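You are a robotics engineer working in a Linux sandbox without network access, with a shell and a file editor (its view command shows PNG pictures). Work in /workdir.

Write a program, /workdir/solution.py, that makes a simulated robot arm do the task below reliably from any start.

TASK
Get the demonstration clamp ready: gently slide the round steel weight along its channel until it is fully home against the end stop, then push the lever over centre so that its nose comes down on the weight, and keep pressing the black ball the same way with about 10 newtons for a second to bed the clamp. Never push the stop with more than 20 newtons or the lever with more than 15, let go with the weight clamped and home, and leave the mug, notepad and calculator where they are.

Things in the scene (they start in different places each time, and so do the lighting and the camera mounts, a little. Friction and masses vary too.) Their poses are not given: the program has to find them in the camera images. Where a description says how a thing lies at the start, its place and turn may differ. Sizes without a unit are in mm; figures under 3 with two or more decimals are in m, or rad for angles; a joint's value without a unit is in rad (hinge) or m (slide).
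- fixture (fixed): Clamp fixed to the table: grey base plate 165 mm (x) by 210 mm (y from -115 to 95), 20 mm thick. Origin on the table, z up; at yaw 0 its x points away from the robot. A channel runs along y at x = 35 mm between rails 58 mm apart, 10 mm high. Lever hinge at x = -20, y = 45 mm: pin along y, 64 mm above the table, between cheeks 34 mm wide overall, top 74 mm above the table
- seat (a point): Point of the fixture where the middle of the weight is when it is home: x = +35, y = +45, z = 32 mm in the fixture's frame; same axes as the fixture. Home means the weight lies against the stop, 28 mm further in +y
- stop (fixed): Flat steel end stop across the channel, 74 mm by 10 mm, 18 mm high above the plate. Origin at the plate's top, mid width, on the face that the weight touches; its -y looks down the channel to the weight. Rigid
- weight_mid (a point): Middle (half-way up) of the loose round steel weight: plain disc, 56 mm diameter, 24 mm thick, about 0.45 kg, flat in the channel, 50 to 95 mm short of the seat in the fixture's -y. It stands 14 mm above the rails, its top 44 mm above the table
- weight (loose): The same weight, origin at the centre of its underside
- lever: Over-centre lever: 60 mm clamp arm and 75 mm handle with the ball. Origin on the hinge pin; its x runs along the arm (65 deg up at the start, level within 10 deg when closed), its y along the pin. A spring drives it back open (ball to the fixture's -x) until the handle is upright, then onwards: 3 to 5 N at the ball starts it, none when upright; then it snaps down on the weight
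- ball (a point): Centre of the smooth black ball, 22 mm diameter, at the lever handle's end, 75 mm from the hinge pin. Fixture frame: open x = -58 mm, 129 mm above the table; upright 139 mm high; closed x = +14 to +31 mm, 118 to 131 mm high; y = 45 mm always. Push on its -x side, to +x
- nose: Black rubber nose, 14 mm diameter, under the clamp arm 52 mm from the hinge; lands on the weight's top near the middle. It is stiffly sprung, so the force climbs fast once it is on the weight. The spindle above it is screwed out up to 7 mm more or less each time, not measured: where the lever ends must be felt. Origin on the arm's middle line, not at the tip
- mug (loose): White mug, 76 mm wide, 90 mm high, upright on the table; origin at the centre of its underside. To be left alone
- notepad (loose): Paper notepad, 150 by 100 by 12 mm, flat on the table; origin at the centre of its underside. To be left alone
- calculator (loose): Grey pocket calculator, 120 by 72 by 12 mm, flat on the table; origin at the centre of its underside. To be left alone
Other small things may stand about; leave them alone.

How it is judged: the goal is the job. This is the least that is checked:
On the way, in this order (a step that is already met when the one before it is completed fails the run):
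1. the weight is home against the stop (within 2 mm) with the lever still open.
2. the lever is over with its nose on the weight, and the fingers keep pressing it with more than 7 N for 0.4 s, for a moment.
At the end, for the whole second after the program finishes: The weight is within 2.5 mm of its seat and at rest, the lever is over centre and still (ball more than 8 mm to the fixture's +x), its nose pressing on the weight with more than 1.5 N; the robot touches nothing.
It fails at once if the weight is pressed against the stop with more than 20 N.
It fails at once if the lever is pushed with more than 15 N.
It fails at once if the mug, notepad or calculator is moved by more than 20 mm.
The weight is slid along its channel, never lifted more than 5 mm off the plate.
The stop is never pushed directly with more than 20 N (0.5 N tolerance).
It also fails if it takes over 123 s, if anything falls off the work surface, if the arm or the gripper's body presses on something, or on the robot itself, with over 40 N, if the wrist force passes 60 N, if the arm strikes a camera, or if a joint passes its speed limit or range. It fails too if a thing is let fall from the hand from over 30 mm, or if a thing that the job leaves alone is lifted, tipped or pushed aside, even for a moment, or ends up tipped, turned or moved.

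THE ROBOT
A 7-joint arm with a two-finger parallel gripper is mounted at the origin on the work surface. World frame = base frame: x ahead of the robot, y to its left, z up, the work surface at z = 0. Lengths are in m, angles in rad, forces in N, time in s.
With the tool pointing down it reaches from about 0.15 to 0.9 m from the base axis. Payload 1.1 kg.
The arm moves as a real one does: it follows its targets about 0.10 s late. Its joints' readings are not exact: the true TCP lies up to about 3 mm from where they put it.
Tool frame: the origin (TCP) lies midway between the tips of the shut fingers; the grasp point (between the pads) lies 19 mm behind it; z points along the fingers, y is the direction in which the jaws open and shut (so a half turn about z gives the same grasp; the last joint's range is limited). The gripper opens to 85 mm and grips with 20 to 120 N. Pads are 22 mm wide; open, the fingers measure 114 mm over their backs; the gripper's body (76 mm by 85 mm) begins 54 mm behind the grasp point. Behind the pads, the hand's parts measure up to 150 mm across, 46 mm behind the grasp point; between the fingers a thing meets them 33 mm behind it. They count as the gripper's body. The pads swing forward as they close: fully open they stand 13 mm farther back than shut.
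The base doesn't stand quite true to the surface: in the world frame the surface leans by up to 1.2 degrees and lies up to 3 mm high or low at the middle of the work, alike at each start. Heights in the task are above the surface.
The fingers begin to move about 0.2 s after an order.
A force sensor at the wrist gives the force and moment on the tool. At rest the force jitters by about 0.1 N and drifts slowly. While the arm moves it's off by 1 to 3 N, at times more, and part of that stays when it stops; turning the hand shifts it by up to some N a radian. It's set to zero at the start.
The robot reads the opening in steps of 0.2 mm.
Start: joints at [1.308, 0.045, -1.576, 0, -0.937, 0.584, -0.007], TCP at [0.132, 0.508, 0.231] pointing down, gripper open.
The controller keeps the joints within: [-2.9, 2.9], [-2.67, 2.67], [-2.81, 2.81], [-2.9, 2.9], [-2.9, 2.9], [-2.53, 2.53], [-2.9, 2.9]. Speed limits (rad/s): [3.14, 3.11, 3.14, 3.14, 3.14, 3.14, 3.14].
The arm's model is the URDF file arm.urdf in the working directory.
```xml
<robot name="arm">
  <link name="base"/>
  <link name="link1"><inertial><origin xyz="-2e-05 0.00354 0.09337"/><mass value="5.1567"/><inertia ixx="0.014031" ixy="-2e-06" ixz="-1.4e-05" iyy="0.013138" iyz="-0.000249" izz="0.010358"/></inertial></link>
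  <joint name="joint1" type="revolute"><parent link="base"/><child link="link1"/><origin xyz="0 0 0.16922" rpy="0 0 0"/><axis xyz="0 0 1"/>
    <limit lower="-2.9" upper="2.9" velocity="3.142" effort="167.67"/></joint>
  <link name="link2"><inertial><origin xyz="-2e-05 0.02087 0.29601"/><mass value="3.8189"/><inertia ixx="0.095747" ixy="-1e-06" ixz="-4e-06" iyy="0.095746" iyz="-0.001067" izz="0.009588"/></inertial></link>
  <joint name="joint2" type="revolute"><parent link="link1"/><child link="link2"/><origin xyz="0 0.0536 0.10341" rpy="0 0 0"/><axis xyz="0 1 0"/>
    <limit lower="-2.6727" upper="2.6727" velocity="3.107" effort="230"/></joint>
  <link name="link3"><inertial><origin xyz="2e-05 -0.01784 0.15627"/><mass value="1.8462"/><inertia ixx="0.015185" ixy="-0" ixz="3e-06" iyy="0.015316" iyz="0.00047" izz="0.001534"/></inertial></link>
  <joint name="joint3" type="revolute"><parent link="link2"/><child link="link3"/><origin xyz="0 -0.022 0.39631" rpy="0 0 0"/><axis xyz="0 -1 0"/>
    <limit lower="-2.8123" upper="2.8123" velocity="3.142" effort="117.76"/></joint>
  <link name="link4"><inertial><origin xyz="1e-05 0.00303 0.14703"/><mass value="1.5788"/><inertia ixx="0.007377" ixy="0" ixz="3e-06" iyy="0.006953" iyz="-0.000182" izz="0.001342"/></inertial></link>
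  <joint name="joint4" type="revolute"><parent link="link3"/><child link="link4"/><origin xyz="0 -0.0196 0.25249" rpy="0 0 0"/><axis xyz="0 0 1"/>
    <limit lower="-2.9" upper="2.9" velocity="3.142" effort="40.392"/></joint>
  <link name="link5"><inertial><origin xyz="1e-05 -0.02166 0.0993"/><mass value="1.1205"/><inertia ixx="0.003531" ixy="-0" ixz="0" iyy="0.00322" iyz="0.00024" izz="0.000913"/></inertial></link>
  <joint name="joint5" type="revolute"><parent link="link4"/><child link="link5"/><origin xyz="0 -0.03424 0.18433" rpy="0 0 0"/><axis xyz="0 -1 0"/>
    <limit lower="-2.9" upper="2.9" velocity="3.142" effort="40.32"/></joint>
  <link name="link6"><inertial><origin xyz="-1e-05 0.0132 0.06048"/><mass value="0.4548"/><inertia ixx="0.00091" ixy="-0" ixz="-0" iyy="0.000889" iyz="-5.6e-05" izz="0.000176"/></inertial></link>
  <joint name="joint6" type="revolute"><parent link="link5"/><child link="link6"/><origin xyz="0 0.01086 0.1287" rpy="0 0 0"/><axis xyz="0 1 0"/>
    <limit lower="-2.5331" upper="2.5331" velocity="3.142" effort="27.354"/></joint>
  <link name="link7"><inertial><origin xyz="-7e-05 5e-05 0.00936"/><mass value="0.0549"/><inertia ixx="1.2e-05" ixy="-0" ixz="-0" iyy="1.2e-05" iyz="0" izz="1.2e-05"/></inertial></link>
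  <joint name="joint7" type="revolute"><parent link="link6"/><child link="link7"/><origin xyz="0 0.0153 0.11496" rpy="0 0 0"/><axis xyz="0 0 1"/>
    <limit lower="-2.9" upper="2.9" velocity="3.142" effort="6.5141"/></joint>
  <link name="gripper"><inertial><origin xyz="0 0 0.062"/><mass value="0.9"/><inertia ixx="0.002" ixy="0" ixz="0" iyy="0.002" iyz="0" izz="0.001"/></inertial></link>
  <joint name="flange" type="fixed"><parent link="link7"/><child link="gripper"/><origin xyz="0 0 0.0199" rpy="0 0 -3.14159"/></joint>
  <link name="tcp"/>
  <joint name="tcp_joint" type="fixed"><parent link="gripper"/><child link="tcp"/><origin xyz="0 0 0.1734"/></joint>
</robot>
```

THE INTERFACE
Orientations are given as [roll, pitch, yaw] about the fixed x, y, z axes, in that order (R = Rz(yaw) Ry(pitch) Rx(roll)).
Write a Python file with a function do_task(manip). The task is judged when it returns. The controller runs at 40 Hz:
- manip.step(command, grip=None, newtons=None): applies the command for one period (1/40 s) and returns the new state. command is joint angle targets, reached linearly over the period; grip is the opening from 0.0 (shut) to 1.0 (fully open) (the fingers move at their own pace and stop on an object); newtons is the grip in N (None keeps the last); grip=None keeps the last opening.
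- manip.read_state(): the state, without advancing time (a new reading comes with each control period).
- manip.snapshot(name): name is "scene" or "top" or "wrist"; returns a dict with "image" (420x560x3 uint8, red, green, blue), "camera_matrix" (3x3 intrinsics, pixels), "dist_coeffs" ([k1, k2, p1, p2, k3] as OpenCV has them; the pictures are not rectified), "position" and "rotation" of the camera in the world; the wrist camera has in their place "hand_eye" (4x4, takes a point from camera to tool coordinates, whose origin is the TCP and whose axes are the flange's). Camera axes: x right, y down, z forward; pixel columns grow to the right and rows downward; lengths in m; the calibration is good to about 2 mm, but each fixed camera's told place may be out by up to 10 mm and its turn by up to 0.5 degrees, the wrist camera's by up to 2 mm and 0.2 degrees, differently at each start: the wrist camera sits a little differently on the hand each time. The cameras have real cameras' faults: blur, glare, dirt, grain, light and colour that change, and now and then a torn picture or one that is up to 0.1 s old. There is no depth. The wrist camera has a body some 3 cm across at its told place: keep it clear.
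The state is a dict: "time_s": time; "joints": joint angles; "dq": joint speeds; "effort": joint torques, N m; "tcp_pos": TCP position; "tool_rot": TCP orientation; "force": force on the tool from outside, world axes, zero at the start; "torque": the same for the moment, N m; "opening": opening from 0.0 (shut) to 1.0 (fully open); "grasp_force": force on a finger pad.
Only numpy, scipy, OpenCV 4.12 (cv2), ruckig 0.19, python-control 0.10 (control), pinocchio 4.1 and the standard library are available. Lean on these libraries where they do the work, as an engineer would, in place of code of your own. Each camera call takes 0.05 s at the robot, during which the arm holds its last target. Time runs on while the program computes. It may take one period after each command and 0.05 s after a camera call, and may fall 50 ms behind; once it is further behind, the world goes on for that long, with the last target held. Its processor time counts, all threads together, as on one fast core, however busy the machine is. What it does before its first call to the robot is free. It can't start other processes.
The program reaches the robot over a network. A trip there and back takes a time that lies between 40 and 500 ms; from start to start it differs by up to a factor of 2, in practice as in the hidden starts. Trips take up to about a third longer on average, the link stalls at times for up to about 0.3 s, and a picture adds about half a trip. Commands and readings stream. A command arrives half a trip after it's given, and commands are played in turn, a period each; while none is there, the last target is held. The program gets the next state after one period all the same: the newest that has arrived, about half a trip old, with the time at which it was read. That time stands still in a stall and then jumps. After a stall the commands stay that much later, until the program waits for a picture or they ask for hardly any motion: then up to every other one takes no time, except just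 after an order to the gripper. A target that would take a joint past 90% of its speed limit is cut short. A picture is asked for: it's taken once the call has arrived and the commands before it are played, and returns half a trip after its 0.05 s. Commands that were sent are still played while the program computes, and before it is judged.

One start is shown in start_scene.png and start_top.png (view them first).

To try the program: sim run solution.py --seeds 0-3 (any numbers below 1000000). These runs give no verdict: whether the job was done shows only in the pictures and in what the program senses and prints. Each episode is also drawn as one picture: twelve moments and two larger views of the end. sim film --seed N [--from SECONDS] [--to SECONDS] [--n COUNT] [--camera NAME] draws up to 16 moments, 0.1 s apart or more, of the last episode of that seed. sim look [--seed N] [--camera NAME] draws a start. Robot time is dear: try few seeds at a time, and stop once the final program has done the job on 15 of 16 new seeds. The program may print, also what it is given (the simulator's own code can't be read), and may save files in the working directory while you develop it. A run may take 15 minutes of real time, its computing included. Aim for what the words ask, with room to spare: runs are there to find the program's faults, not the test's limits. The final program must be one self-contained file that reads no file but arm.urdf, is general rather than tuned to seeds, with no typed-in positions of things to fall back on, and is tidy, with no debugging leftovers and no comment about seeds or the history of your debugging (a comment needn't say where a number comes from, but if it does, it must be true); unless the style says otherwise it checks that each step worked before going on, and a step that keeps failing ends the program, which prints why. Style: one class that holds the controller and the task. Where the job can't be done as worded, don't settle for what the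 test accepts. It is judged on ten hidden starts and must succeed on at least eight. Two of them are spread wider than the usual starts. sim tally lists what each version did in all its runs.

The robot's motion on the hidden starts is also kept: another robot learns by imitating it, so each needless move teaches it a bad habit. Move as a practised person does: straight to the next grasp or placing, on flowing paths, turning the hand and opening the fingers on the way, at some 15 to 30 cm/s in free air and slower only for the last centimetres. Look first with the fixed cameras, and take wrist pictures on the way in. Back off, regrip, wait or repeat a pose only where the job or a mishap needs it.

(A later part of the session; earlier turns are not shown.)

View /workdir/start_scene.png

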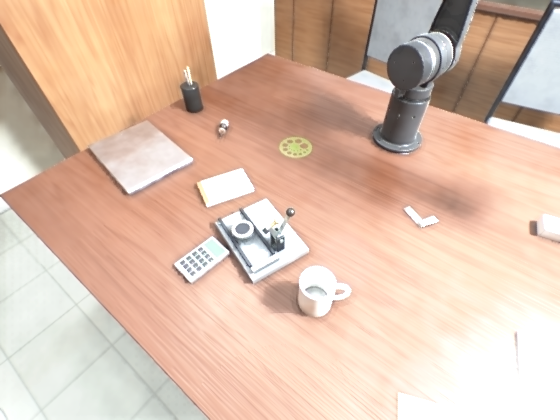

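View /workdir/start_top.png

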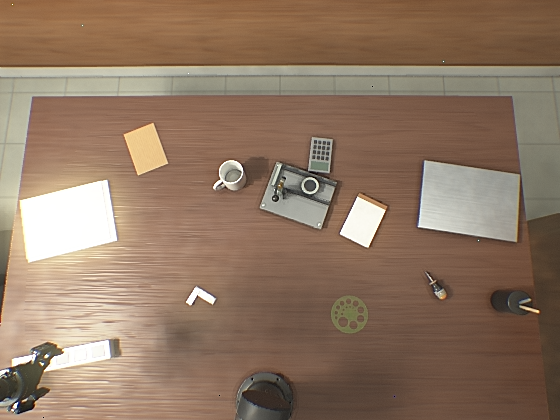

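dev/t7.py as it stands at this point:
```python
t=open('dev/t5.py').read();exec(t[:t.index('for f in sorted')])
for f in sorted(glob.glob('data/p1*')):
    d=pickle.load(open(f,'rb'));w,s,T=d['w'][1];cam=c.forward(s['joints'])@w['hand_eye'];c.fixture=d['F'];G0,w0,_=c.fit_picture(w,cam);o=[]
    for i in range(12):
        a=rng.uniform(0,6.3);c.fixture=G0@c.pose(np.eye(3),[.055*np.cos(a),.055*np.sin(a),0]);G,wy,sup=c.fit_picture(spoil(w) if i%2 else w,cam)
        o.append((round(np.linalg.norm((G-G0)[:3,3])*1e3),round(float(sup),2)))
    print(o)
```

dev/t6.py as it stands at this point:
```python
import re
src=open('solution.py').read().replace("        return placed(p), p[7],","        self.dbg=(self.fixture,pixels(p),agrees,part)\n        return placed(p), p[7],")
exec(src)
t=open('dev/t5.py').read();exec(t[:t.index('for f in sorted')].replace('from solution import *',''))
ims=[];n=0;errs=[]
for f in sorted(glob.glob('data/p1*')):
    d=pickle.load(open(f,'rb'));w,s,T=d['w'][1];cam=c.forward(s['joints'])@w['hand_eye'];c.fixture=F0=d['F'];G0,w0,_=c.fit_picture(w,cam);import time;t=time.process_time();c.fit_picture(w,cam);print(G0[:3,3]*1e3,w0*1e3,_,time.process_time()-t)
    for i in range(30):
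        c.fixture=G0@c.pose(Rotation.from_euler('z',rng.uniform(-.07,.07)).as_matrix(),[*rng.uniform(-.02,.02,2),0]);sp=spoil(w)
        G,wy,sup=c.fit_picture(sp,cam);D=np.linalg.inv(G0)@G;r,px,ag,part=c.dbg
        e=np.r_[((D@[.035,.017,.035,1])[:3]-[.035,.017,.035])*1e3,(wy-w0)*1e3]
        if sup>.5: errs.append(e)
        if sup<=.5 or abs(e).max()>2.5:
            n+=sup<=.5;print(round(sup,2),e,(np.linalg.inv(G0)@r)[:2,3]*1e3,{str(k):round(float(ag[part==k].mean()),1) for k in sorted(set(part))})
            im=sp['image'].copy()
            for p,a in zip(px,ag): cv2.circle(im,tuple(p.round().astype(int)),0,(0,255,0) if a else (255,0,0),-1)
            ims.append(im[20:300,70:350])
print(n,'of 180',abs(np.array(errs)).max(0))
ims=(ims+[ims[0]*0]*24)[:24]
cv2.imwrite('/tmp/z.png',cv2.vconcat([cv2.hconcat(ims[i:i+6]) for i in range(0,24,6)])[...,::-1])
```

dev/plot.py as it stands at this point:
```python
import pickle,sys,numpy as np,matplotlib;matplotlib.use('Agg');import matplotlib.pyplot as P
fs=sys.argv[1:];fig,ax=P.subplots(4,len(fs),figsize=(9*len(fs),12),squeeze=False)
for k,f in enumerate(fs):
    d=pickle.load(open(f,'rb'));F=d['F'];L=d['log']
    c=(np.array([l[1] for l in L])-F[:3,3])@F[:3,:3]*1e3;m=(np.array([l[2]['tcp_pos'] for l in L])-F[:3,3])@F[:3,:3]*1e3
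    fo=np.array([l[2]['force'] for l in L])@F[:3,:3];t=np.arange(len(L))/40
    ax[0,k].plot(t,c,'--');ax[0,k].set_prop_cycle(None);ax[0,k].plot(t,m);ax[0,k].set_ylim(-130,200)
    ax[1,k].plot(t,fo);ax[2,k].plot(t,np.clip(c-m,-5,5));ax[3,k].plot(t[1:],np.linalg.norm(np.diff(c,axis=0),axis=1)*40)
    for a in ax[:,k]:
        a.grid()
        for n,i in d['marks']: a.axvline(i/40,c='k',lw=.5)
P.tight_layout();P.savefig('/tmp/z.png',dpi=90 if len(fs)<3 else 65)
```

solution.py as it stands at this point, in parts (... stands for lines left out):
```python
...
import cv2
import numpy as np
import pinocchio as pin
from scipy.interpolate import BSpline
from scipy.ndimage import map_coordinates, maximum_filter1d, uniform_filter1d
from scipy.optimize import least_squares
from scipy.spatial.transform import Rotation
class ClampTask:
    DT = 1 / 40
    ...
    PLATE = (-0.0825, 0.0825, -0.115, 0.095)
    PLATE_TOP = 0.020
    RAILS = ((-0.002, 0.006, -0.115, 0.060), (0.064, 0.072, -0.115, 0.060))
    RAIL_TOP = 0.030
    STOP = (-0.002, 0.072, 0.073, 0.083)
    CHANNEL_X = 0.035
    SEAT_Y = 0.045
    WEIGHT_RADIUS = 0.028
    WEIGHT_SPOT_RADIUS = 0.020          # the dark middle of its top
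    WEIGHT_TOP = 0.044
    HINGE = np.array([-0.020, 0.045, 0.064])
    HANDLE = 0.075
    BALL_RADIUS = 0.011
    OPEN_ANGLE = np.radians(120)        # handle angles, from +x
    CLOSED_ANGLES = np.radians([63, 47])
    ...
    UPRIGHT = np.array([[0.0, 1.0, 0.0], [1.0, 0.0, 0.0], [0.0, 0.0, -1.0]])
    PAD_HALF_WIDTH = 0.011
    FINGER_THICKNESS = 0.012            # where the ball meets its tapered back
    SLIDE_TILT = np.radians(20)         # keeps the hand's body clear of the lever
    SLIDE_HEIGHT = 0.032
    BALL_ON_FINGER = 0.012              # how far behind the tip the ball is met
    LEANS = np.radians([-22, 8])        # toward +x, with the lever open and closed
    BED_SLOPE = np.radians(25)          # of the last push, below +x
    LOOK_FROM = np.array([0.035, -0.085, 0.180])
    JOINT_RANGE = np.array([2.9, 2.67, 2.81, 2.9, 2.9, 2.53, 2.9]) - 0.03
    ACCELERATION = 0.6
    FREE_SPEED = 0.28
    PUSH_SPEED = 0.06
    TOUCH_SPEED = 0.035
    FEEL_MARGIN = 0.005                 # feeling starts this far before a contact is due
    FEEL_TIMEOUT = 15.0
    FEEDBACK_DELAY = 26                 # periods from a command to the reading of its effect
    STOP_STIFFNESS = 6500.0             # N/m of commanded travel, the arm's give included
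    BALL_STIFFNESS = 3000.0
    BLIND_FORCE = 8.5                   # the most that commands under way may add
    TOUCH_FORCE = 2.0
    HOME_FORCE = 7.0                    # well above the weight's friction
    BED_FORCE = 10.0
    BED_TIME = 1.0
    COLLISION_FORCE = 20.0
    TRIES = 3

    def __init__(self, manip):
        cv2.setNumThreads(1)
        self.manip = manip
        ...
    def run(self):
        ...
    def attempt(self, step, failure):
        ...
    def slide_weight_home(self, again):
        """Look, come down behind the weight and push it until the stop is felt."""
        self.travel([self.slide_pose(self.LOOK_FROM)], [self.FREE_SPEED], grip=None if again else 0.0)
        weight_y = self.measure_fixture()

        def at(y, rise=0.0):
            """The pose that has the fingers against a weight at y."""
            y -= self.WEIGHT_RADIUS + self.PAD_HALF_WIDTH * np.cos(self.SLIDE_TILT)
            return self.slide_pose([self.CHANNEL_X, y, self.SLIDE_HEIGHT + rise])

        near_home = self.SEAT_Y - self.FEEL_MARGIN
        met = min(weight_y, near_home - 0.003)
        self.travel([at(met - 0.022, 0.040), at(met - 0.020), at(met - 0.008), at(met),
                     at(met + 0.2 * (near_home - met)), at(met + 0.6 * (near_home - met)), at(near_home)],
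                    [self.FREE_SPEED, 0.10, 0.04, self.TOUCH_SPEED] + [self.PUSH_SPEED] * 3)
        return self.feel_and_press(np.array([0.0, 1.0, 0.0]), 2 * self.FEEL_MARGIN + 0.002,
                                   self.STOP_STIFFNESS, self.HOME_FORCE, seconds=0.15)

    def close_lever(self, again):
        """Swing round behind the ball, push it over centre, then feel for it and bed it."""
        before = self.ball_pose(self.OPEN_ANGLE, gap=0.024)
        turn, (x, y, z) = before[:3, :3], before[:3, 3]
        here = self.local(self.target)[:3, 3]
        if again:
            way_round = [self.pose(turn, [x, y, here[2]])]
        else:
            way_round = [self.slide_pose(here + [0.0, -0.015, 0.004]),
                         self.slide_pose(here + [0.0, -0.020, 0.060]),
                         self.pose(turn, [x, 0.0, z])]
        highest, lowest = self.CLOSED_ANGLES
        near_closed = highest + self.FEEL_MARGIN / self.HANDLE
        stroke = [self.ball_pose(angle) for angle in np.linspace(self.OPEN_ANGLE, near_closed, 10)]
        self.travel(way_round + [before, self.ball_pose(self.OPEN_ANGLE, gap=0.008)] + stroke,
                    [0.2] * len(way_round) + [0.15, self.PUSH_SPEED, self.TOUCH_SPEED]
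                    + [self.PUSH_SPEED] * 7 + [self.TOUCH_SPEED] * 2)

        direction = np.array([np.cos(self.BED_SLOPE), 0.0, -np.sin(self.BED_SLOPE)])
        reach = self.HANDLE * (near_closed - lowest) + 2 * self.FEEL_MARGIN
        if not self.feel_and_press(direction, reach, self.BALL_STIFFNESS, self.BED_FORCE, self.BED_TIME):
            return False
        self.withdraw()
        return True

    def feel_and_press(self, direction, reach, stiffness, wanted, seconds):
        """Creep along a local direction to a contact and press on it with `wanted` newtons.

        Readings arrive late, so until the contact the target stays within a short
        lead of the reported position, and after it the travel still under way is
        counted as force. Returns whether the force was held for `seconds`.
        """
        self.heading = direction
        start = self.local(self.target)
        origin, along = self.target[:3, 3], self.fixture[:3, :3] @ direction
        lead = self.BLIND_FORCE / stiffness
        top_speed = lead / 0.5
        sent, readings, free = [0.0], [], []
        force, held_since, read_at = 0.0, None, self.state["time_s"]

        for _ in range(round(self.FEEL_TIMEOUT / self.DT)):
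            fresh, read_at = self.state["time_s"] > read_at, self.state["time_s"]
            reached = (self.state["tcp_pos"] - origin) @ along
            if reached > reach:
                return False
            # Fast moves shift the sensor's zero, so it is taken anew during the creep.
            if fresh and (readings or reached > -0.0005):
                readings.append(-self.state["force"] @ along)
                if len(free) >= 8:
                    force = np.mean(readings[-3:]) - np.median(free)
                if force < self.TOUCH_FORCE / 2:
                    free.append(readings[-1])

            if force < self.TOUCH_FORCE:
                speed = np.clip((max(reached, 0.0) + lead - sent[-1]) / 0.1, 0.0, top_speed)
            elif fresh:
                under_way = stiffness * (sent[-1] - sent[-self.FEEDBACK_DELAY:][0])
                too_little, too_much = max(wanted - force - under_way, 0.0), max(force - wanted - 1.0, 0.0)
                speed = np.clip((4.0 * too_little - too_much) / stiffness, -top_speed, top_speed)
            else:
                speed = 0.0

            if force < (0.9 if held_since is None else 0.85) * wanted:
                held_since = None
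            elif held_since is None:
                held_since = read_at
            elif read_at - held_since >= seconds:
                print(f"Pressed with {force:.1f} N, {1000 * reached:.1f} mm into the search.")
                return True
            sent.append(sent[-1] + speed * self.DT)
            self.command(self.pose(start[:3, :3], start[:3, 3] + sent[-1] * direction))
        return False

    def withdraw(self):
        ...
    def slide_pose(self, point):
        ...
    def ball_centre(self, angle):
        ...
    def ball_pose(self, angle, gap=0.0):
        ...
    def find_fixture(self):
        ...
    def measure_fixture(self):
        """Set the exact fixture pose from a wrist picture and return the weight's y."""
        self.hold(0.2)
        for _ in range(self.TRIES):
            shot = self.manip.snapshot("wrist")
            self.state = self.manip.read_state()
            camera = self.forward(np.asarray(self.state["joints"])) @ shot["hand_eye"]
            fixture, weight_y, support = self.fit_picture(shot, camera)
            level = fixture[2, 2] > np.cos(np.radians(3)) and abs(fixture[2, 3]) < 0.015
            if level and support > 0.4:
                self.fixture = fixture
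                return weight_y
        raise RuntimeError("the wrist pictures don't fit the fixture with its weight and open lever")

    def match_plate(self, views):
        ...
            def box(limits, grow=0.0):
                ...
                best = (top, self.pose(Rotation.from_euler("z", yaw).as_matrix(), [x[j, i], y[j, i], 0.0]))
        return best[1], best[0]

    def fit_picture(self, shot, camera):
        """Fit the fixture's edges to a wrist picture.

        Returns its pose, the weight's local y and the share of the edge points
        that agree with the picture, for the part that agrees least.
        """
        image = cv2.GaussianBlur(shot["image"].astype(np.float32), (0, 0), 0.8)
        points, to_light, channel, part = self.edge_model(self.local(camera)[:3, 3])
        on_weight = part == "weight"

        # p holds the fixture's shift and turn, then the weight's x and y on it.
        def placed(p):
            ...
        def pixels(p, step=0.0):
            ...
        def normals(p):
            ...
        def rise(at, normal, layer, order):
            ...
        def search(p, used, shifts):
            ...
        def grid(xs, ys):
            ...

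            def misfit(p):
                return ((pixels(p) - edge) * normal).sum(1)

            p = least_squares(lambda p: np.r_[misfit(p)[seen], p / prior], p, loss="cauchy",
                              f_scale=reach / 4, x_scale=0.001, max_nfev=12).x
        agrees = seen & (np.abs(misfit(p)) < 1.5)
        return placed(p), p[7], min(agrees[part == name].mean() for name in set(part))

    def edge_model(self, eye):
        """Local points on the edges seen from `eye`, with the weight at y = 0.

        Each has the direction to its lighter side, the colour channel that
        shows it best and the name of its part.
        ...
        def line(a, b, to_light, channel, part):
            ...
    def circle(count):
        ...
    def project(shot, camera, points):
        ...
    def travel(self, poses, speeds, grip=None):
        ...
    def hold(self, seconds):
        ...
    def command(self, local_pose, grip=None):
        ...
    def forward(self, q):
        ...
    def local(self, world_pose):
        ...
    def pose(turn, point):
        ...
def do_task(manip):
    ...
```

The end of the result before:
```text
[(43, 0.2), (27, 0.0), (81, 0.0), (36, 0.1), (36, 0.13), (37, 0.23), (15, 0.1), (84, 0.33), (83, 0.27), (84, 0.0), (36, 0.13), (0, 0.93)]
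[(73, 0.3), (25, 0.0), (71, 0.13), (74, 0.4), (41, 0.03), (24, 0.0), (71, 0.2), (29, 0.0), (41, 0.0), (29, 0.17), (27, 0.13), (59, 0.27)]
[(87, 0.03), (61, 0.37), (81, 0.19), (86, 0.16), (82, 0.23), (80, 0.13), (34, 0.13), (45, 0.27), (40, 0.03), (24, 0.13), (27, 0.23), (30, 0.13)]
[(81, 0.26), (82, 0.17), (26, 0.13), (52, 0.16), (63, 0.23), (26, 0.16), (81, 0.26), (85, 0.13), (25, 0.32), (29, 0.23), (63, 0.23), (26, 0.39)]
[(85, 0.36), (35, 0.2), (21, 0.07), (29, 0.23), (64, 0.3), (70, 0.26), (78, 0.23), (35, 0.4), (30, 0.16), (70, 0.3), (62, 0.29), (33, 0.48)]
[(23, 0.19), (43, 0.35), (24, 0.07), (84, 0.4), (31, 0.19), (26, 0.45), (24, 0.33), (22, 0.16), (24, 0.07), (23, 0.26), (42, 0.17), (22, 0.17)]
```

```bash
cd /workdir; python - <<'E'
s=open('solution.py').read()
s=s.replace("        return placed(p), p[7], min(agrees[part == name].mean() for name in set(part))","        shares = [agrees[part == name].mean() for name in set(part)]\n        return placed(p), p[7], np.prod(shares) ** (1 / len(shares))")
s=s.replace("that agree with the picture, for the part that agrees least.","that agree with the picture, as a geometric mean over the parts.").replace("support > 0.4","support > 0.7")
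open('solution.py','w').write(s)
E
sed -i 's/sup>.5/sup>.7/; s/sup<=.5/sup<=.7/g' dev/t6.py
OMP_NUM_THREADS=1 python dev/t7.py;OMP_NUM_THREADS=1 python dev/t6.py | tail -8
cat solution.py dev/logtail.py > dev/logged.py; sim run dev/logged.py --seeds 13-15; python dev/plot.py $(ls -t data/r_* | head -3)
```

View /tmp/z.png

```text
[(43, 0.36), (27, 0.0), (81, 0.0), (36, 0.44), (36, 0.48), (37, 0.55), (15, 0.25), (84, 0.41), (83, 0.33), (84, 0.0), (36, 0.48), (0, 0.97)]
[(73, 0.34), (25, 0.0), (71, 0.24), (74, 0.42), (41, 0.32), (24, 0.0), (71, 0.29), (29, 0.0), (41, 0.0), (29, 0.43), (27, 0.45), (59, 0.33)]
[(87, 0.22), (61, 0.44), (81, 0.34), (86, 0.29), (82, 0.3), (80, 0.28), (34, 0.27), (45, 0.38), (40, 0.34), (24, 0.5), (27, 0.39), (30, 0.46)]
[(81, 0.36), (82, 0.26), (26, 0.52), (52, 0.34), (63, 0.36), (26, 0.49), (81, 0.35), (85, 0.22), (25, 0.57), (29, 0.55), (63, 0.34), (26, 0.66)]
[(85, 0.39), (35, 0.52), (21, 0.34), (29, 0.56), (64, 0.41), (70, 0.43), (78, 0.37), (35, 0.67), (30, 0.42), (70, 0.42), (62, 0.36), (33, 0.69)]
[(23, 0.51), (43, 0.47), (24, 0.34), (84, 0.46), (31, 0.51), (26, 0.69), (24, 0.49), (22, 0.49), (24, 0.34), (23, 0.58), (42, 0.39), (22, 0.31)]
[543.4 125.6   1.5] -29.086349199061164 0.9918360518129644 0.06806366800000019
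0.73 [ 0.7 -0.6  2.4  2.6] [8.5 9.5] {'ball': 0.7, 'ends': 1.0, 'sides': 1.0, 'weight': 0.5}
[ 637.5 -111.6   -3.7] -7.451076748512326 0.9834653789785137 0.07780041000000004
[628.8  78.1  -1.2] -22.501864050687267 0.9918360518129644 0.07375792599999897
0.7 [ 0.7 -0.5  2.7 -2.2] [ -0.9 -12.9] {'ball': 0.7, 'ends': 0.7, 'sides': 1.0, 'weight': 0.5}
[542.2  81.6   1.9] -6.171139314792485 1.0 0.06298874199999993
[634.2 128.5   2. ] -11.660313729298702 0.9554427922043668 0.0671361380000004
1 of 180 [1.1 0.7 2.4 2.6]
seed 13: ran (21.69 s, 0.53 s of it while the program computed)
  peaks (forces smoothed over 0.04 s; joint_speed as a share of its limit): {'wrist_N': 9.79, 'joint_speed': 0.5}
  printed:
    fit [0.5425 0.0818 0.0016] -0.0061 1.0
    Pressed with 6.5 N, 5.4 mm into the search.
    Pressed with 9.0 N, 12.9 mm into the search.
    The weight is home and the clamp is closed and bedded.
    data/r_2212823194.pkl
seed 14: ran (26.25 s, 0.51 s of it while the program computed)
  peaks (forces smoothed over 0.04 s; joint_speed as a share of its limit): {'wrist_N': 9.58, 'joint_speed': 0.38}
  printed:
    fit [6.677e-01 6.160e-02 4.000e-04] -0.0247 1.0
    Pressed with 6.7 N, 6.2 mm into the search.
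    Pressed with 9.3 N, 14.3 mm into the search.
    The weight is home and the clamp is closed and bedded.
    data/r_2212891873.pkl
seed 15: ran (24.54 s, 0.48 s of it while the program computed)
  peaks (forces smoothed over 0.04 s; joint_speed as a share of its limit): {'wrist_N': 9.92, 'joint_speed': 0.46}
  printed:
    fit [6.148e-01 1.500e-03 2.000e-04] -0.0065 0.98
    Pressed with 6.4 N, 6.0 mm into the search.
    Pressed with 9.7 N, 15.7 mm into the search.
    The weight is home and the clamp is closed and bedded.
    data/r_2212868865.pkl
seed 13 drawn, picture: /workdir/pics/film_22_13.png
seed 14 drawn, picture: /workdir/pics/film_22_14.png
seed 15 drawn, picture: /workdir/pics/film_22_15.png
3 run
```

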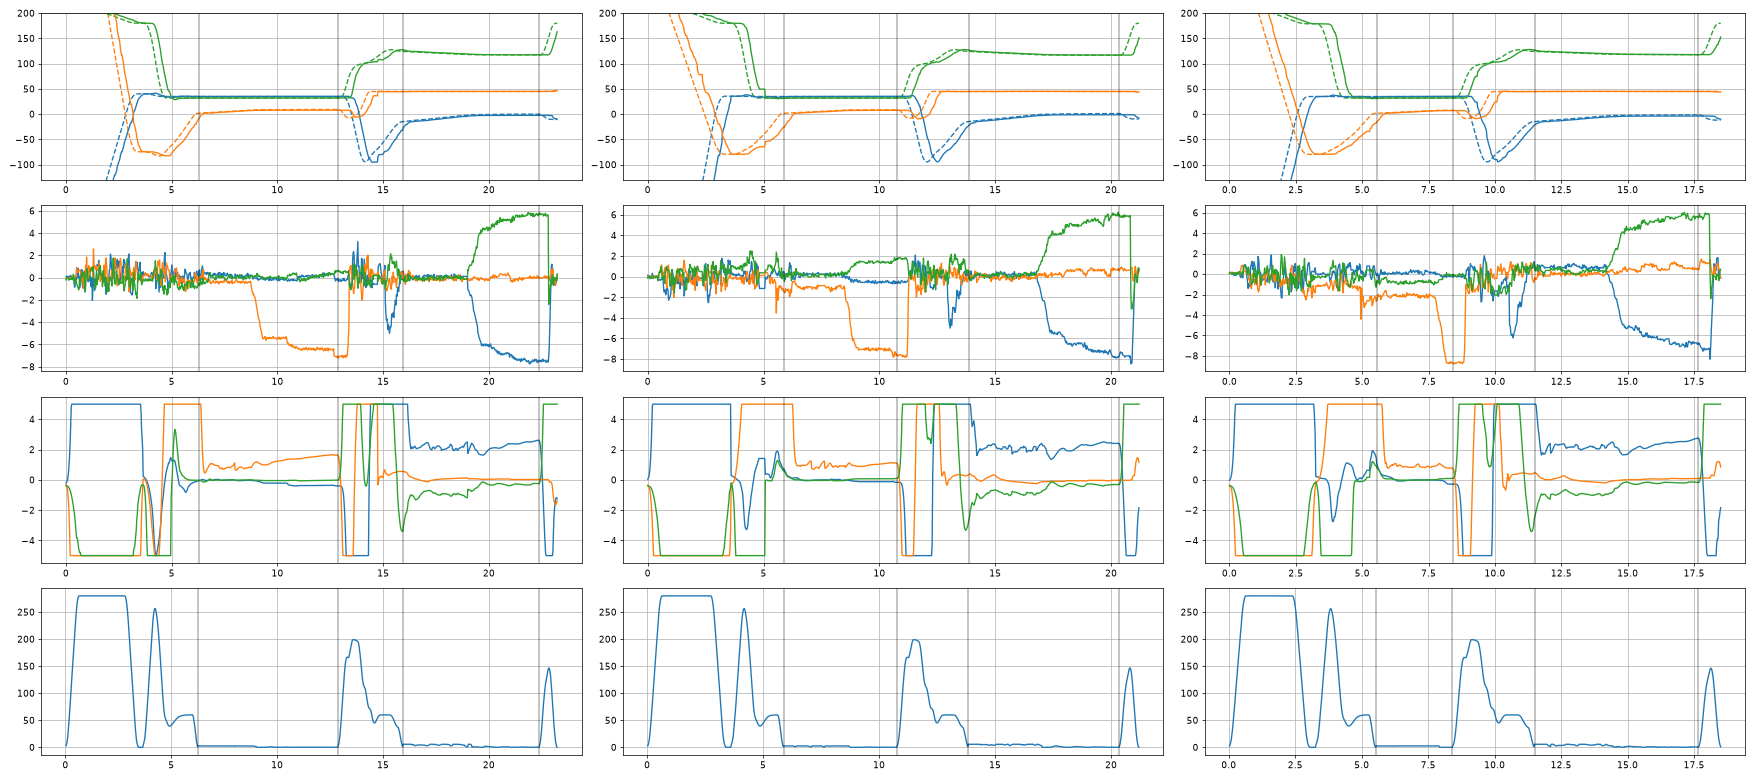

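```bash
cd /workdir; python - <<'E'
s=open('solution.py').read()
s=s.replace('''    HOME_FORCE = 7.0                    # well above the weight's friction
    BED_FORCE = 10.0
''','''    # The least force that counts, and the aim; joint friction leaves the force a little under the aim.
    HOME_FORCES = (5.0, 8.0)
    BED_FORCES = (9.0, 10.8)
''').replace("self.HOME_FORCE,","self.HOME_FORCES,").replace("self.BED_FORCE,","self.BED_FORCES,")
s=s.replace("stiffness, wanted, seconds):","stiffness, forces, seconds):").replace("press on it with `wanted` newtons.","press on it.")
s=s.replace("Returns whether the force was held for `seconds`.","Returns whether the least of `forces` was held for `seconds`.")
s=s.replace("        self.heading = direction\n","        least, aim = forces\n        self.heading = direction\n")
s=s.replace("max(wanted - force - under_way, 0.0), max(force - wanted - 1.0, 0.0)","max(aim - force - under_way, 0.0), max(force - aim, 0.0)")
s=s.replace("if force < (0.9 if held_since is None else 0.85) * wanted:","if force < (least if held_since is None else least - 0.5):")
s=s.replace("support > 0.7","support > 0.75")
open('solution.py','w').write(s)
E
cat solution.py; sim run solution.py --seeds 100-103
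```

```text
"""Slide the weight home, push the clamp lever over centre and bed it with 10 N.

The fixed cameras find the fixture roughly, one wrist picture on the way in
finds it and the weight exactly, and the shut fingers do both pushes. Each push
ends by feel. Lengths are in m, forces in N; "local" is the fixture's frame.
"""
import cv2
import numpy as np
import pinocchio as pin
from scipy.interpolate import BSpline
from scipy.ndimage import map_coordinates, maximum_filter1d, uniform_filter1d
from scipy.optimize import least_squares
from scipy.spatial.transform import Rotation


class ClampTask:
    DT = 1 / 40

    # The fixture, in its own frame.
    PLATE = (-0.0825, 0.0825, -0.115, 0.095)
    PLATE_TOP = 0.020
    RAILS = ((-0.002, 0.006, -0.115, 0.060), (0.064, 0.072, -0.115, 0.060))
    RAIL_TOP = 0.030
    STOP = (-0.002, 0.072, 0.073, 0.083)
    CHANNEL_X = 0.035
    SEAT_Y = 0.045
    WEIGHT_RADIUS = 0.028
    WEIGHT_SPOT_RADIUS = 0.020          # the dark middle of its top
    WEIGHT_TOP = 0.044
    HINGE = np.array([-0.020, 0.045, 0.064])
    HANDLE = 0.075
    BALL_RADIUS = 0.011
    OPEN_ANGLE = np.radians(120)        # handle angles, from +x
    CLOSED_ANGLES = np.radians([63, 47])

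    # The shut hand. Upright, its jaws lie along local x and its camera is to +y.
    UPRIGHT = np.array([[0.0, 1.0, 0.0], [1.0, 0.0, 0.0], [0.0, 0.0, -1.0]])
    PAD_HALF_WIDTH = 0.011
    FINGER_THICKNESS = 0.012            # where the ball meets its tapered back
    SLIDE_TILT = np.radians(20)         # keeps the hand's body clear of the lever
    SLIDE_HEIGHT = 0.032
    BALL_ON_FINGER = 0.012              # how far behind the tip the ball is met
    LEANS = np.radians([-22, 8])        # toward +x, with the lever open and closed
    BED_SLOPE = np.radians(25)          # of the last push, below +x
    LOOK_FROM = np.array([0.035, -0.085, 0.180])

    JOINT_RANGE = np.array([2.9, 2.67, 2.81, 2.9, 2.9, 2.53, 2.9]) - 0.03
    ACCELERATION = 0.6
    FREE_SPEED = 0.28
    PUSH_SPEED = 0.06
    TOUCH_SPEED = 0.035

    FEEL_MARGIN = 0.005                 # feeling starts this far before a contact is due
    FEEL_TIMEOUT = 15.0
    FEEDBACK_DELAY = 26                 # periods from a command to the reading of its effect
    STOP_STIFFNESS = 6500.0             # N/m of commanded travel, the arm's give included
    BALL_STIFFNESS = 3000.0
    BLIND_FORCE = 8.5                   # the most that commands under way may add
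    TOUCH_FORCE = 2.0
    # The least force that counts, and the aim; joint friction leaves the force a little under the aim.
    HOME_FORCES = (5.0, 8.0)
    BED_FORCES = (9.0, 10.8)
    BED_TIME = 1.0
    COLLISION_FORCE = 20.0
    TRIES = 3

    def __init__(self, manip):
        cv2.setNumThreads(1)
        self.manip = manip
        self.model = pin.buildModelFromUrdf("arm.urdf")
        self.data = self.model.createData()
        self.tcp = self.model.getFrameId("tcp")
        self.state = manip.read_state()
        self.q = np.array(self.state["joints"], float)
        self.target = self.forward(self.q)
        self.fixture = np.eye(4)
        self.heading = np.zeros(3)

    # ------------------------------------------------------------------ task

    def run(self):
        try:
            self.find_fixture()
            self.attempt(self.slide_weight_home, "the weight was not felt against the stop")
            self.attempt(self.close_lever, "the lever was not felt closed and bedded")
        except RuntimeError as why:
            print(f"Stopped: {why}.")
        else:
            print("The weight is home and the clamp is closed and bedded.")

    def attempt(self, step, failure):
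        for count in range(self.TRIES):
            if step(again=count > 0):
                return
            print(f"Try {count + 1}: {failure}.")
            self.withdraw()
        raise RuntimeError(f"{failure} in {self.TRIES} tries")

    def slide_weight_home(self, again):
        """Look, come down behind the weight and push it until the stop is felt."""
        self.travel([self.slide_pose(self.LOOK_FROM)], [self.FREE_SPEED], grip=None if again else 0.0)
        weight_y = self.measure_fixture()

        def at(y, rise=0.0):
            """The pose that has the fingers against a weight at y."""
            y -= self.WEIGHT_RADIUS + self.PAD_HALF_WIDTH * np.cos(self.SLIDE_TILT)
            return self.slide_pose([self.CHANNEL_X, y, self.SLIDE_HEIGHT + rise])

        near_home = self.SEAT_Y - self.FEEL_MARGIN
        met = min(weight_y, near_home - 0.003)
        self.travel([at(met - 0.022, 0.040), at(met - 0.020), at(met - 0.008), at(met),
                     at(met + 0.2 * (near_home - met)), at(met + 0.6 * (near_home - met)), at(near_home)],
                    [self.FREE_SPEED, 0.10, 0.04, self.TOUCH_SPEED] + [self.PUSH_SPEED] * 3)
        return self.feel_and_press(np.array([0.0, 1.0, 0.0]), 2 * self.FEEL_MARGIN + 0.002,
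                                   self.STOP_STIFFNESS, self.HOME_FORCES, seconds=0.15)

    def close_lever(self, again):
        """Swing round behind the ball, push it over centre, then feel for it and bed it."""
        before = self.ball_pose(self.OPEN_ANGLE, gap=0.024)
        turn, (x, y, z) = before[:3, :3], before[:3, 3]
        here = self.local(self.target)[:3, 3]
        if again:
            way_round = [self.pose(turn, [x, y, here[2]])]
        else:
            way_round = [self.slide_pose(here + [0.0, -0.015, 0.004]),
                         self.slide_pose(here + [0.0, -0.020, 0.060]),
                         self.pose(turn, [x, 0.0, z])]
        highest, lowest = self.CLOSED_ANGLES
        near_closed = highest + self.FEEL_MARGIN / self.HANDLE
        stroke = [self.ball_pose(angle) for angle in np.linspace(self.OPEN_ANGLE, near_closed, 10)]
        self.travel(way_round + [before, self.ball_pose(self.OPEN_ANGLE, gap=0.008)] + stroke,
                    [0.2] * len(way_round) + [0.15, self.PUSH_SPEED, self.TOUCH_SPEED]
                    + [self.PUSH_SPEED] * 7 + [self.TOUCH_SPEED] * 2)

        direction = np.array([np.cos(self.BED_SLOPE), 0.0, -np.sin(self.BED_SLOPE)])
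        reach = self.HANDLE * (near_closed - lowest) + 2 * self.FEEL_MARGIN
        if not self.feel_and_press(direction, reach, self.BALL_STIFFNESS, self.BED_FORCES, self.BED_TIME):
            return False
        self.withdraw()
        return True

    def feel_and_press(self, direction, reach, stiffness, forces, seconds):
        """Creep along a local direction to a contact and press on it.

        Readings arrive late, so until the contact the target stays within a short
        lead of the reported position, and after it the travel still under way is
        counted as force. Returns whether the least of `forces` was held for `seconds`.
        """
        least, aim = forces
        self.heading = direction
        start = self.local(self.target)
        origin, along = self.target[:3, 3], self.fixture[:3, :3] @ direction
        lead = self.BLIND_FORCE / stiffness
        top_speed = lead / 0.5
        sent, readings, free = [0.0], [], []
        force, held_since, read_at = 0.0, None, self.state["time_s"]

        for _ in range(round(self.FEEL_TIMEOUT / self.DT)):
            fresh, read_at = self.state["time_s"] > read_at, self.state["time_s"]
            reached = (self.state["tcp_pos"] - origin) @ along
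            if reached > reach:
                return False
            # Fast moves shift the sensor's zero, so it is taken anew during the creep.
            if fresh and (readings or reached > -0.0005):
                readings.append(-self.state["force"] @ along)
                if len(free) >= 8:
                    force = np.mean(readings[-3:]) - np.median(free)
                if force < self.TOUCH_FORCE / 2:
                    free.append(readings[-1])

            if force < self.TOUCH_FORCE:
                speed = np.clip((max(reached, 0.0) + lead - sent[-1]) / 0.1, 0.0, top_speed)
            elif fresh:
                under_way = stiffness * (sent[-1] - sent[-self.FEEDBACK_DELAY:][0])
                too_little, too_much = max(aim - force - under_way, 0.0), max(force - aim, 0.0)
                speed = np.clip((4.0 * too_little - too_much) / stiffness, -top_speed, top_speed)
            else:
                speed = 0.0

            if force < (least if held_since is None else least - 0.5):
                held_since = None
            elif held_since is None:
                held_since = read_at
            elif read_at - held_since >= seconds:
                print(f"Pressed with {force:.1f} N, {1000 * reached:.1f} mm into the search.")
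                return True
            sent.append(sent[-1] + speed * self.DT)
            self.command(self.pose(start[:3, :3], start[:3, 3] + sent[-1] * direction))
        return False

    def withdraw(self):
        """Back off along the last push and lift the fingers above the fixture."""
        here = self.local(self.target)
        back = here[:3, 3] - 0.012 * self.heading
        self.travel([self.pose(here[:3, :3], back),
                     self.pose(here[:3, :3], [back[0], back[1], self.LOOK_FROM[2]])], [0.1, 0.2])

    def slide_pose(self, point):
        return self.pose(Rotation.from_euler("x", self.SLIDE_TILT).as_matrix() @ self.UPRIGHT, point)

    def ball_centre(self, angle):
        return self.HINGE + self.HANDLE * np.array([np.cos(angle), 0.0, np.sin(angle)])

    def ball_pose(self, angle, gap=0.0):
        """The local pose that has a finger's back `gap` behind the ball.

        The hand leans with the handle, so that the finger pushes nearly along
        the ball's path and keeps its tip off the handle.
        """
        to_go = max(angle - self.CLOSED_ANGLES[0] - 0.1, 0.0) / (self.OPEN_ANGLE - self.CLOSED_ANGLES[0] - 0.1)
        first, last = self.LEANS
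        lean = last + (first - last) * to_go ** 1.5
        turn = Rotation.from_euler("y", lean).as_matrix() @ self.UPRIGHT
        ball_in_tool = [0.0, self.FINGER_THICKNESS + self.BALL_RADIUS + gap, -self.BALL_ON_FINGER]
        return self.pose(turn, self.ball_centre(angle) - turn @ ball_in_tool)

    # ---------------------------------------------------------------- vision

    def find_fixture(self):
        """Set the rough fixture pose from the two fixed cameras."""
        for _ in range(self.TRIES):
            views = []
            for name in ("top", "scene"):
                shot = self.manip.snapshot(name)
                turn = Rotation.from_euler("xyz", shot["rotation"]).as_matrix()
                views.append((shot, self.pose(turn, shot["position"])))
            found, score = self.match_plate(views)
            if score > 0.04:
                self.fixture = found
                return
        raise RuntimeError("the fixed cameras don't show the fixture")

    def measure_fixture(self):
        """Set the exact fixture pose from a wrist picture and return the weight's y."""
        self.hold(0.2)
        for _ in range(self.TRIES):
            shot = self.manip.snapshot("wrist")
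            self.state = self.manip.read_state()
            camera = self.forward(np.asarray(self.state["joints"])) @ shot["hand_eye"]
            fixture, weight_y, support = self.fit_picture(shot, camera)
            level = fixture[2, 2] > np.cos(np.radians(3)) and abs(fixture[2, 3]) < 0.015
            if level and support > 0.75:
                self.fixture = fixture
                return weight_y
        raise RuntimeError("the wrist pictures don't fit the fixture with its weight and open lever")

    def match_plate(self, views):
        """Find a grey plate with two dark rails on the brown table.

        Each view is redrawn as seen from above and correlated with the plate at
        every yaw that the arm can work at. Returns the best pose and its score.
        """
        cell = 0.004
        x, y = np.meshgrid(np.arange(0.2, 0.95, cell), np.arange(-0.55, 0.55, cell))
        ground = np.stack([x, y, np.full_like(x, (self.PLATE_TOP + self.RAIL_TOP) / 2)], -1)
        maps = []
        for shot, camera in views:
            pixels = self.project(shot, camera, ground).astype(np.float32)
            plan = cv2.remap(cv2.GaussianBlur(shot["image"], (0, 0), 0.8), pixels, None,
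                             cv2.INTER_LINEAR, borderMode=cv2.BORDER_REPLICATE).astype(np.float32)
            warmth = (plan[..., 0] - plan[..., 2]) / (plan[..., 0] + plan[..., 2] + 20)
            light = np.log(plan.mean(2) + 20)
            maps.append((warmth, light - cv2.GaussianBlur(light, (0, 0), 3)))

        u, v = np.meshgrid(*[np.arange(-38, 39) * cell] * 2)
        spread = np.ones((7, 7), np.uint8)      # each camera may be out by three cells
        best = (-1.0, None)
        for yaw in np.radians(np.arange(-72, 73, 4)):
            lx, ly = u * np.cos(yaw) + v * np.sin(yaw), v * np.cos(yaw) - u * np.sin(yaw)

            def box(limits, grow=0.0):
                x0, x1, y0, y1 = limits
                inside = np.minimum(np.minimum(lx - x0, x1 - lx), np.minimum(ly - y0, y1 - ly))
                return np.clip((inside + grow) / cell + 0.5, 0, 1).astype(np.float32)

            plate = box(self.PLATE)
            rim = box(self.PLATE, 0.018) - plate
            outline = rim / rim.sum() - plate / plate.sum()
            bars = box(self.STOP) - box(self.RAILS[0]) - box(self.RAILS[1])
            bars = (bars - cv2.GaussianBlur(bars, (0, 0), 3)) * plate
            bars -= plate * bars.sum() / plate.sum()
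            bars /= np.abs(bars).sum()
            score = 0.0
            for warmth, detail in maps:
                both = (np.maximum(cv2.filter2D(warmth, -1, outline), 0)
                        * np.maximum(cv2.filter2D(detail, -1, bars), 0))
                score = score + cv2.dilate(np.sqrt(both), spread) / len(maps)
            _, top, _, (i, j) = cv2.minMaxLoc(cv2.blur(score, spread.shape))
            if top > best[0]:
                best = (top, self.pose(Rotation.from_euler("z", yaw).as_matrix(), [x[j, i], y[j, i], 0.0]))
        return best[1], best[0]

    def fit_picture(self, shot, camera):
        """Fit the fixture's edges to a wrist picture.

        Returns its pose, the weight's local y and the share of the edge points
        that agree with the picture, as a geometric mean over the parts.
        """
        image = cv2.GaussianBlur(shot["image"].astype(np.float32), (0, 0), 0.8)
        points, to_light, channel, part = self.edge_model(self.local(camera)[:3, 3])
        on_weight = part == "weight"

        # p holds the fixture's shift and turn, then the weight's x and y on it.
        def placed(p):
            return self.fixture @ self.pose(Rotation.from_rotvec(p[3:6]).as_matrix(), p[:3])

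        def pixels(p, step=0.0):
            moved = points + step * to_light + on_weight[:, None] * [p[6], p[7], 0.0]
            return self.project(shot, np.linalg.inv(placed(p)) @ camera, moved)

        def normals(p):
            across = pixels(p, 0.001) - pixels(p)
            return across / np.linalg.norm(across, axis=1, keepdims=True)

        def rise(at, normal, layer, order):
            """How much lighter the picture gets across the pixels `at`."""
            layer = np.broadcast_to(layer, at.shape[:-1])
            light, dark = (map_coordinates(image, [side[..., 1], side[..., 0], layer], order=order, mode="nearest")
                           for side in (at + normal, at - normal))
            return light - dark

        def search(p, used, shifts):
            """The best of `shifts`, a grid in x and y of the `used` points, and its score."""
            slide = np.eye(8)[:2] * 0.01
            slope = np.stack([(pixels(p + d) - pixels(p - d))[used] / 0.02 for d in slide])
            at = pixels(p)[used] + np.tensordot(shifts, slope, 1)
            score = np.tanh(rise(at, 2 * normals(p)[used], channel[used], 0) / 30).mean(1)
            return score.max(), shifts[score.argmax()]

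        def grid(xs, ys):
            return np.stack(np.meshgrid(xs, ys), -1).reshape(-1, 2)

        around = grid(*[np.arange(-0.028, 0.029, 0.002)] * 2)
        every_other = ~on_weight & (np.arange(len(part)) % 2 == 0)
        tried = [(*search(np.r_[np.zeros(5), yaw, 0, 0], every_other, around), yaw)
                 for yaw in np.radians(np.arange(-7.5, 8, 1.5))]
        _, shift, yaw = max(tried, key=lambda entry: entry[0])
        p = np.r_[shift, 0, 0, 0, yaw, 0, 0]
        _, p[6:] = search(p, on_weight, grid(np.arange(-0.002, 0.003, 0.002), np.arange(-0.085, 0.05, 0.001)))

        prior = np.array([np.inf, np.inf, 0.005, 0.015, 0.015, np.inf, 0.001, np.inf])
        for reach in (6.0, 4.0, 3.0):
            base, normal = pixels(p), normals(p)
            offsets = np.arange(-reach, reach + 0.1, 0.25)
            steps = rise(base[:, None] + offsets[:, None] * normal[:, None], normal[:, None], channel[:, None], 1)
            peaks = np.where(steps >= maximum_filter1d(steps, 5, axis=1), steps, 0.0)
            peaks = (peaks * np.cos(np.pi / 2 * offsets / reach))[:, 1:-1]
            edge = base + offsets[1 + peaks.argmax(1), None] * normal
            seen = peaks.max(1) > 3

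            def misfit(p):
                return ((pixels(p) - edge) * normal).sum(1)

            p = least_squares(lambda p: np.r_[misfit(p)[seen], p / prior], p, loss="cauchy",
                              f_scale=reach / 4, x_scale=0.001, max_nfev=12).x
        agrees = seen & (np.abs(misfit(p)) < 1.5)
        shares = [agrees[part == name].mean() for name in set(part)]
        return placed(p), p[7], np.prod(shares) ** (1 / len(shares))

    def edge_model(self, eye):
        """Local points on the edges seen from `eye`, with the weight at y = 0.

        Each has the direction to its lighter side, the colour channel that
        shows it best and the name of its part.
        """
        red, green, blue = range(3)
        edges = []

        def line(a, b, to_light, channel, part):
            count = int(np.linalg.norm(np.subtract(a, b)) / 0.004)
            edges.extend((point, to_light, channel, part) for point in np.linspace(a, b, count))

        x0, x1, y0, y1 = self.PLATE
        z = self.PLATE_TOP
        line([x0, y0 + 0.005, z], [x0, 0.060, z], [1, 0, 0], blue, "sides")
        line([x1, y0 + 0.020, z], [x1, 0.070, z], [-1, 0, 0], blue, "sides")
        line([x0 + 0.005, y0, z], [-0.012, y0, z], [0, 1, 0], blue, "ends")
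        line([0.030, y1, z], [x1 - 0.003, y1, z], [0, -1, 0], blue, "ends")
        line([-0.060, y1, z], [-0.045, y1, z], [0, -1, 0], blue, "ends")

        for out in self.circle(40):
            point = [self.CHANNEL_X, 0.0, self.WEIGHT_TOP] + self.WEIGHT_SPOT_RADIUS * out
            edges.append((point, out, green, "weight"))

        ball = self.ball_centre(self.OPEN_ANGLE)
        facing = Rotation.align_vectors([eye - ball], [[0, 0, 1]])[0]
        for out in facing.apply(self.circle(30)):
            edges.append((ball + self.BALL_RADIUS * out, out, red, "ball"))
        return [np.array(column) for column in zip(*edges)]

    @staticmethod
    def circle(count):
        angle = np.linspace(0, 2 * np.pi, count, endpoint=False)
        return np.stack([np.cos(angle), np.sin(angle), np.zeros(count)], -1)

    @staticmethod
    def project(shot, camera, points):
        """Pixels of points given in the frame that the camera's pose is in."""
        seen = (points - camera[:3, 3]) @ camera[:3, :3]
        pixels, _ = cv2.projectPoints(seen.reshape(-1, 3), np.zeros(3), np.zeros(3),
                                      np.asarray(shot["camera_matrix"], float),
                                      np.asarray(shot["dist_coeffs"], float))
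        return pixels.reshape(*points.shape[:-1], 2)

    # ---------------------------------------------------------------- motion

    def travel(self, poses, speeds, grip=None):
        """Follow one smooth curve, shaped by local `poses`, and stop on the last.

        `speeds` holds the speed limit near each pose.
        """
        poses = np.array([self.local(self.target)] + list(poses))
        first = Rotation.from_matrix(poses[0, :3, :3])
        turns = (Rotation.from_matrix(poses[:, :3, :3]) * first.inv()).as_rotvec()
        control = np.c_[poses[:, :3, 3], turns, [speeds[0], *speeds]]
        degree = min(3, len(poses) - 1)
        knots = np.r_[[0] * degree, np.linspace(0, 1, len(poses) - degree + 1), [1] * degree]
        curve = BSpline(knots, control, degree)(np.linspace(0, 1, 600))

        chords = np.diff(curve[:, :3], axis=0)
        length = np.linalg.norm(chords, axis=1) + 1e-9
        bend = np.linalg.norm(np.diff(chords / length[:, None], axis=0), axis=1) / length[1:]
        speed = np.r_[0, np.minimum(curve[1:-1, 6], np.sqrt(self.ACCELERATION / (bend + 1e-9))), 0]
        gain = 2 * self.ACCELERATION * np.r_[0, np.cumsum(length)]
        speed = np.sqrt(np.maximum(0, np.minimum(
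            np.minimum.accumulate(speed ** 2 - gain) + gain,
            np.minimum.accumulate((speed ** 2 + gain)[::-1])[::-1] - gain)))
        clock = np.r_[0, np.cumsum(2 * length / (speed[1:] + speed[:-1]))]

        blend = 7                       # periods over which the acceleration builds up
        times = np.arange(-(blend // 2), clock[-1] / self.DT + blend // 2 + 1) * self.DT
        samples = np.stack([np.interp(times, clock, column) for column in curve[:, :6].T], 1)
        path = [self.pose((Rotation.from_rotvec(row[3:]) * first).as_matrix(), row[:3])
                for row in uniform_filter1d(samples, blend, axis=0, mode="nearest")]
        for index, pose in enumerate(path):
            self.command(pose, grip if index == 0 else None)
            if np.linalg.norm(self.state["force"]) > self.COLLISION_FORCE:
                for earlier in path[:index][::-1][:self.FEEDBACK_DELAY]:
                    self.command(earlier)
                raise RuntimeError("the hand ran into something")

    def hold(self, seconds):
        for _ in range(round(seconds / self.DT)):
            self.state = self.manip.step(self.q)

    def command(self, local_pose, grip=None):
        """Send the joint targets for a local TCP pose, for one period."""
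        target = self.fixture @ local_pose
        q = self.q
        for _ in range(8):
            now = self.forward(q)
            error = np.r_[target[:3, 3] - now[:3, 3], pin.log3(target[:3, :3] @ now[:3, :3].T)]
            if np.linalg.norm(error) < 1e-6:
                break
            jacobian = pin.computeFrameJacobian(self.model, self.data, q, self.tcp, pin.LOCAL_WORLD_ALIGNED)
            room = np.clip((self.JOINT_RANGE - np.abs(q)) / 0.4, 0.01, 1.0)
            weighted = jacobian * room
            q = q + weighted.T @ np.linalg.solve(weighted @ jacobian.T + 1e-6 * np.eye(6), error)
            q = np.clip(q, -self.JOINT_RANGE, self.JOINT_RANGE)
        if np.linalg.norm(error) > 1e-3 or np.abs(q - self.q).max() > 2.5 * self.DT:
            raise RuntimeError("the path leaves the arm's reach")
        self.q, self.target = q, target
        self.state = self.manip.step(q, grip)

    def forward(self, q):
        pin.framesForwardKinematics(self.model, self.data, q)
        return self.data.oMf[self.tcp].homogeneous.copy()

    def local(self, world_pose):
        return np.linalg.inv(self.fixture) @ world_pose

    @staticmethod
    def pose(turn, point):
        matrix = np.eye(4)
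        matrix[:3, :3], matrix[:3, 3] = turn, point
        return matrix


def do_task(manip):
    ClampTask(manip).run()
seed 100: ran (22.48 s, 0.43 s of it while the program computed)
  peaks (forces smoothed over 0.04 s; joint_speed as a share of its limit): {'wrist_N': 10.28, 'joint_speed': 0.48}
  printed:
    Pressed with 7.0 N, 6.7 mm into the search.
    Pressed with 9.8 N, 11.1 mm into the search.
    The weight is home and the clamp is closed and bedded.
seed 101: ran (22.78 s, 0.42 s of it while the program computed)
  peaks (forces smoothed over 0.04 s; joint_speed as a share of its limit): {'wrist_N': 10.43, 'joint_speed': 0.32}
  printed:
    Pressed with 5.6 N, 6.4 mm into the search.
    Pressed with 9.8 N, 11.8 mm into the search.
    The weight is home and the clamp is closed and bedded.
seed 102: ran (21.57 s, 0.44 s of it while the program computed)
  peaks (forces smoothed over 0.04 s; joint_speed as a share of its limit): {'wrist_N': 10.04, 'joint_speed': 0.53}
  printed:
    Pressed with 6.2 N, 4.1 mm into the search.
    Pressed with 9.6 N, 13.9 mm into the search.
    The weight is home and the clamp is closed and bedded.
seed 103: ran (24.55 s, 0.42 s of it while the program computed)
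  peaks (forces smoothed over 0.04 s; joint_speed as a share of its limit): {'wrist_N': 10.74, 'joint_speed': 0.36}
  printed:
    Pressed with 5.8 N, 6.0 mm into the search.
    Pressed with 9.9 N, 21.6 mm into the search.
    The weight is home and the clamp is closed and bedded.
seed 100 drawn, picture: /workdir/pics/film_26_100.png
seed 101 drawn, picture: /workdir/pics/film_26_101.png
seed 102 drawn, picture: /workdir/pics/film_26_102.png
seed 103 drawn, picture: /workdir/pics/film_26_103.png
4 run
```

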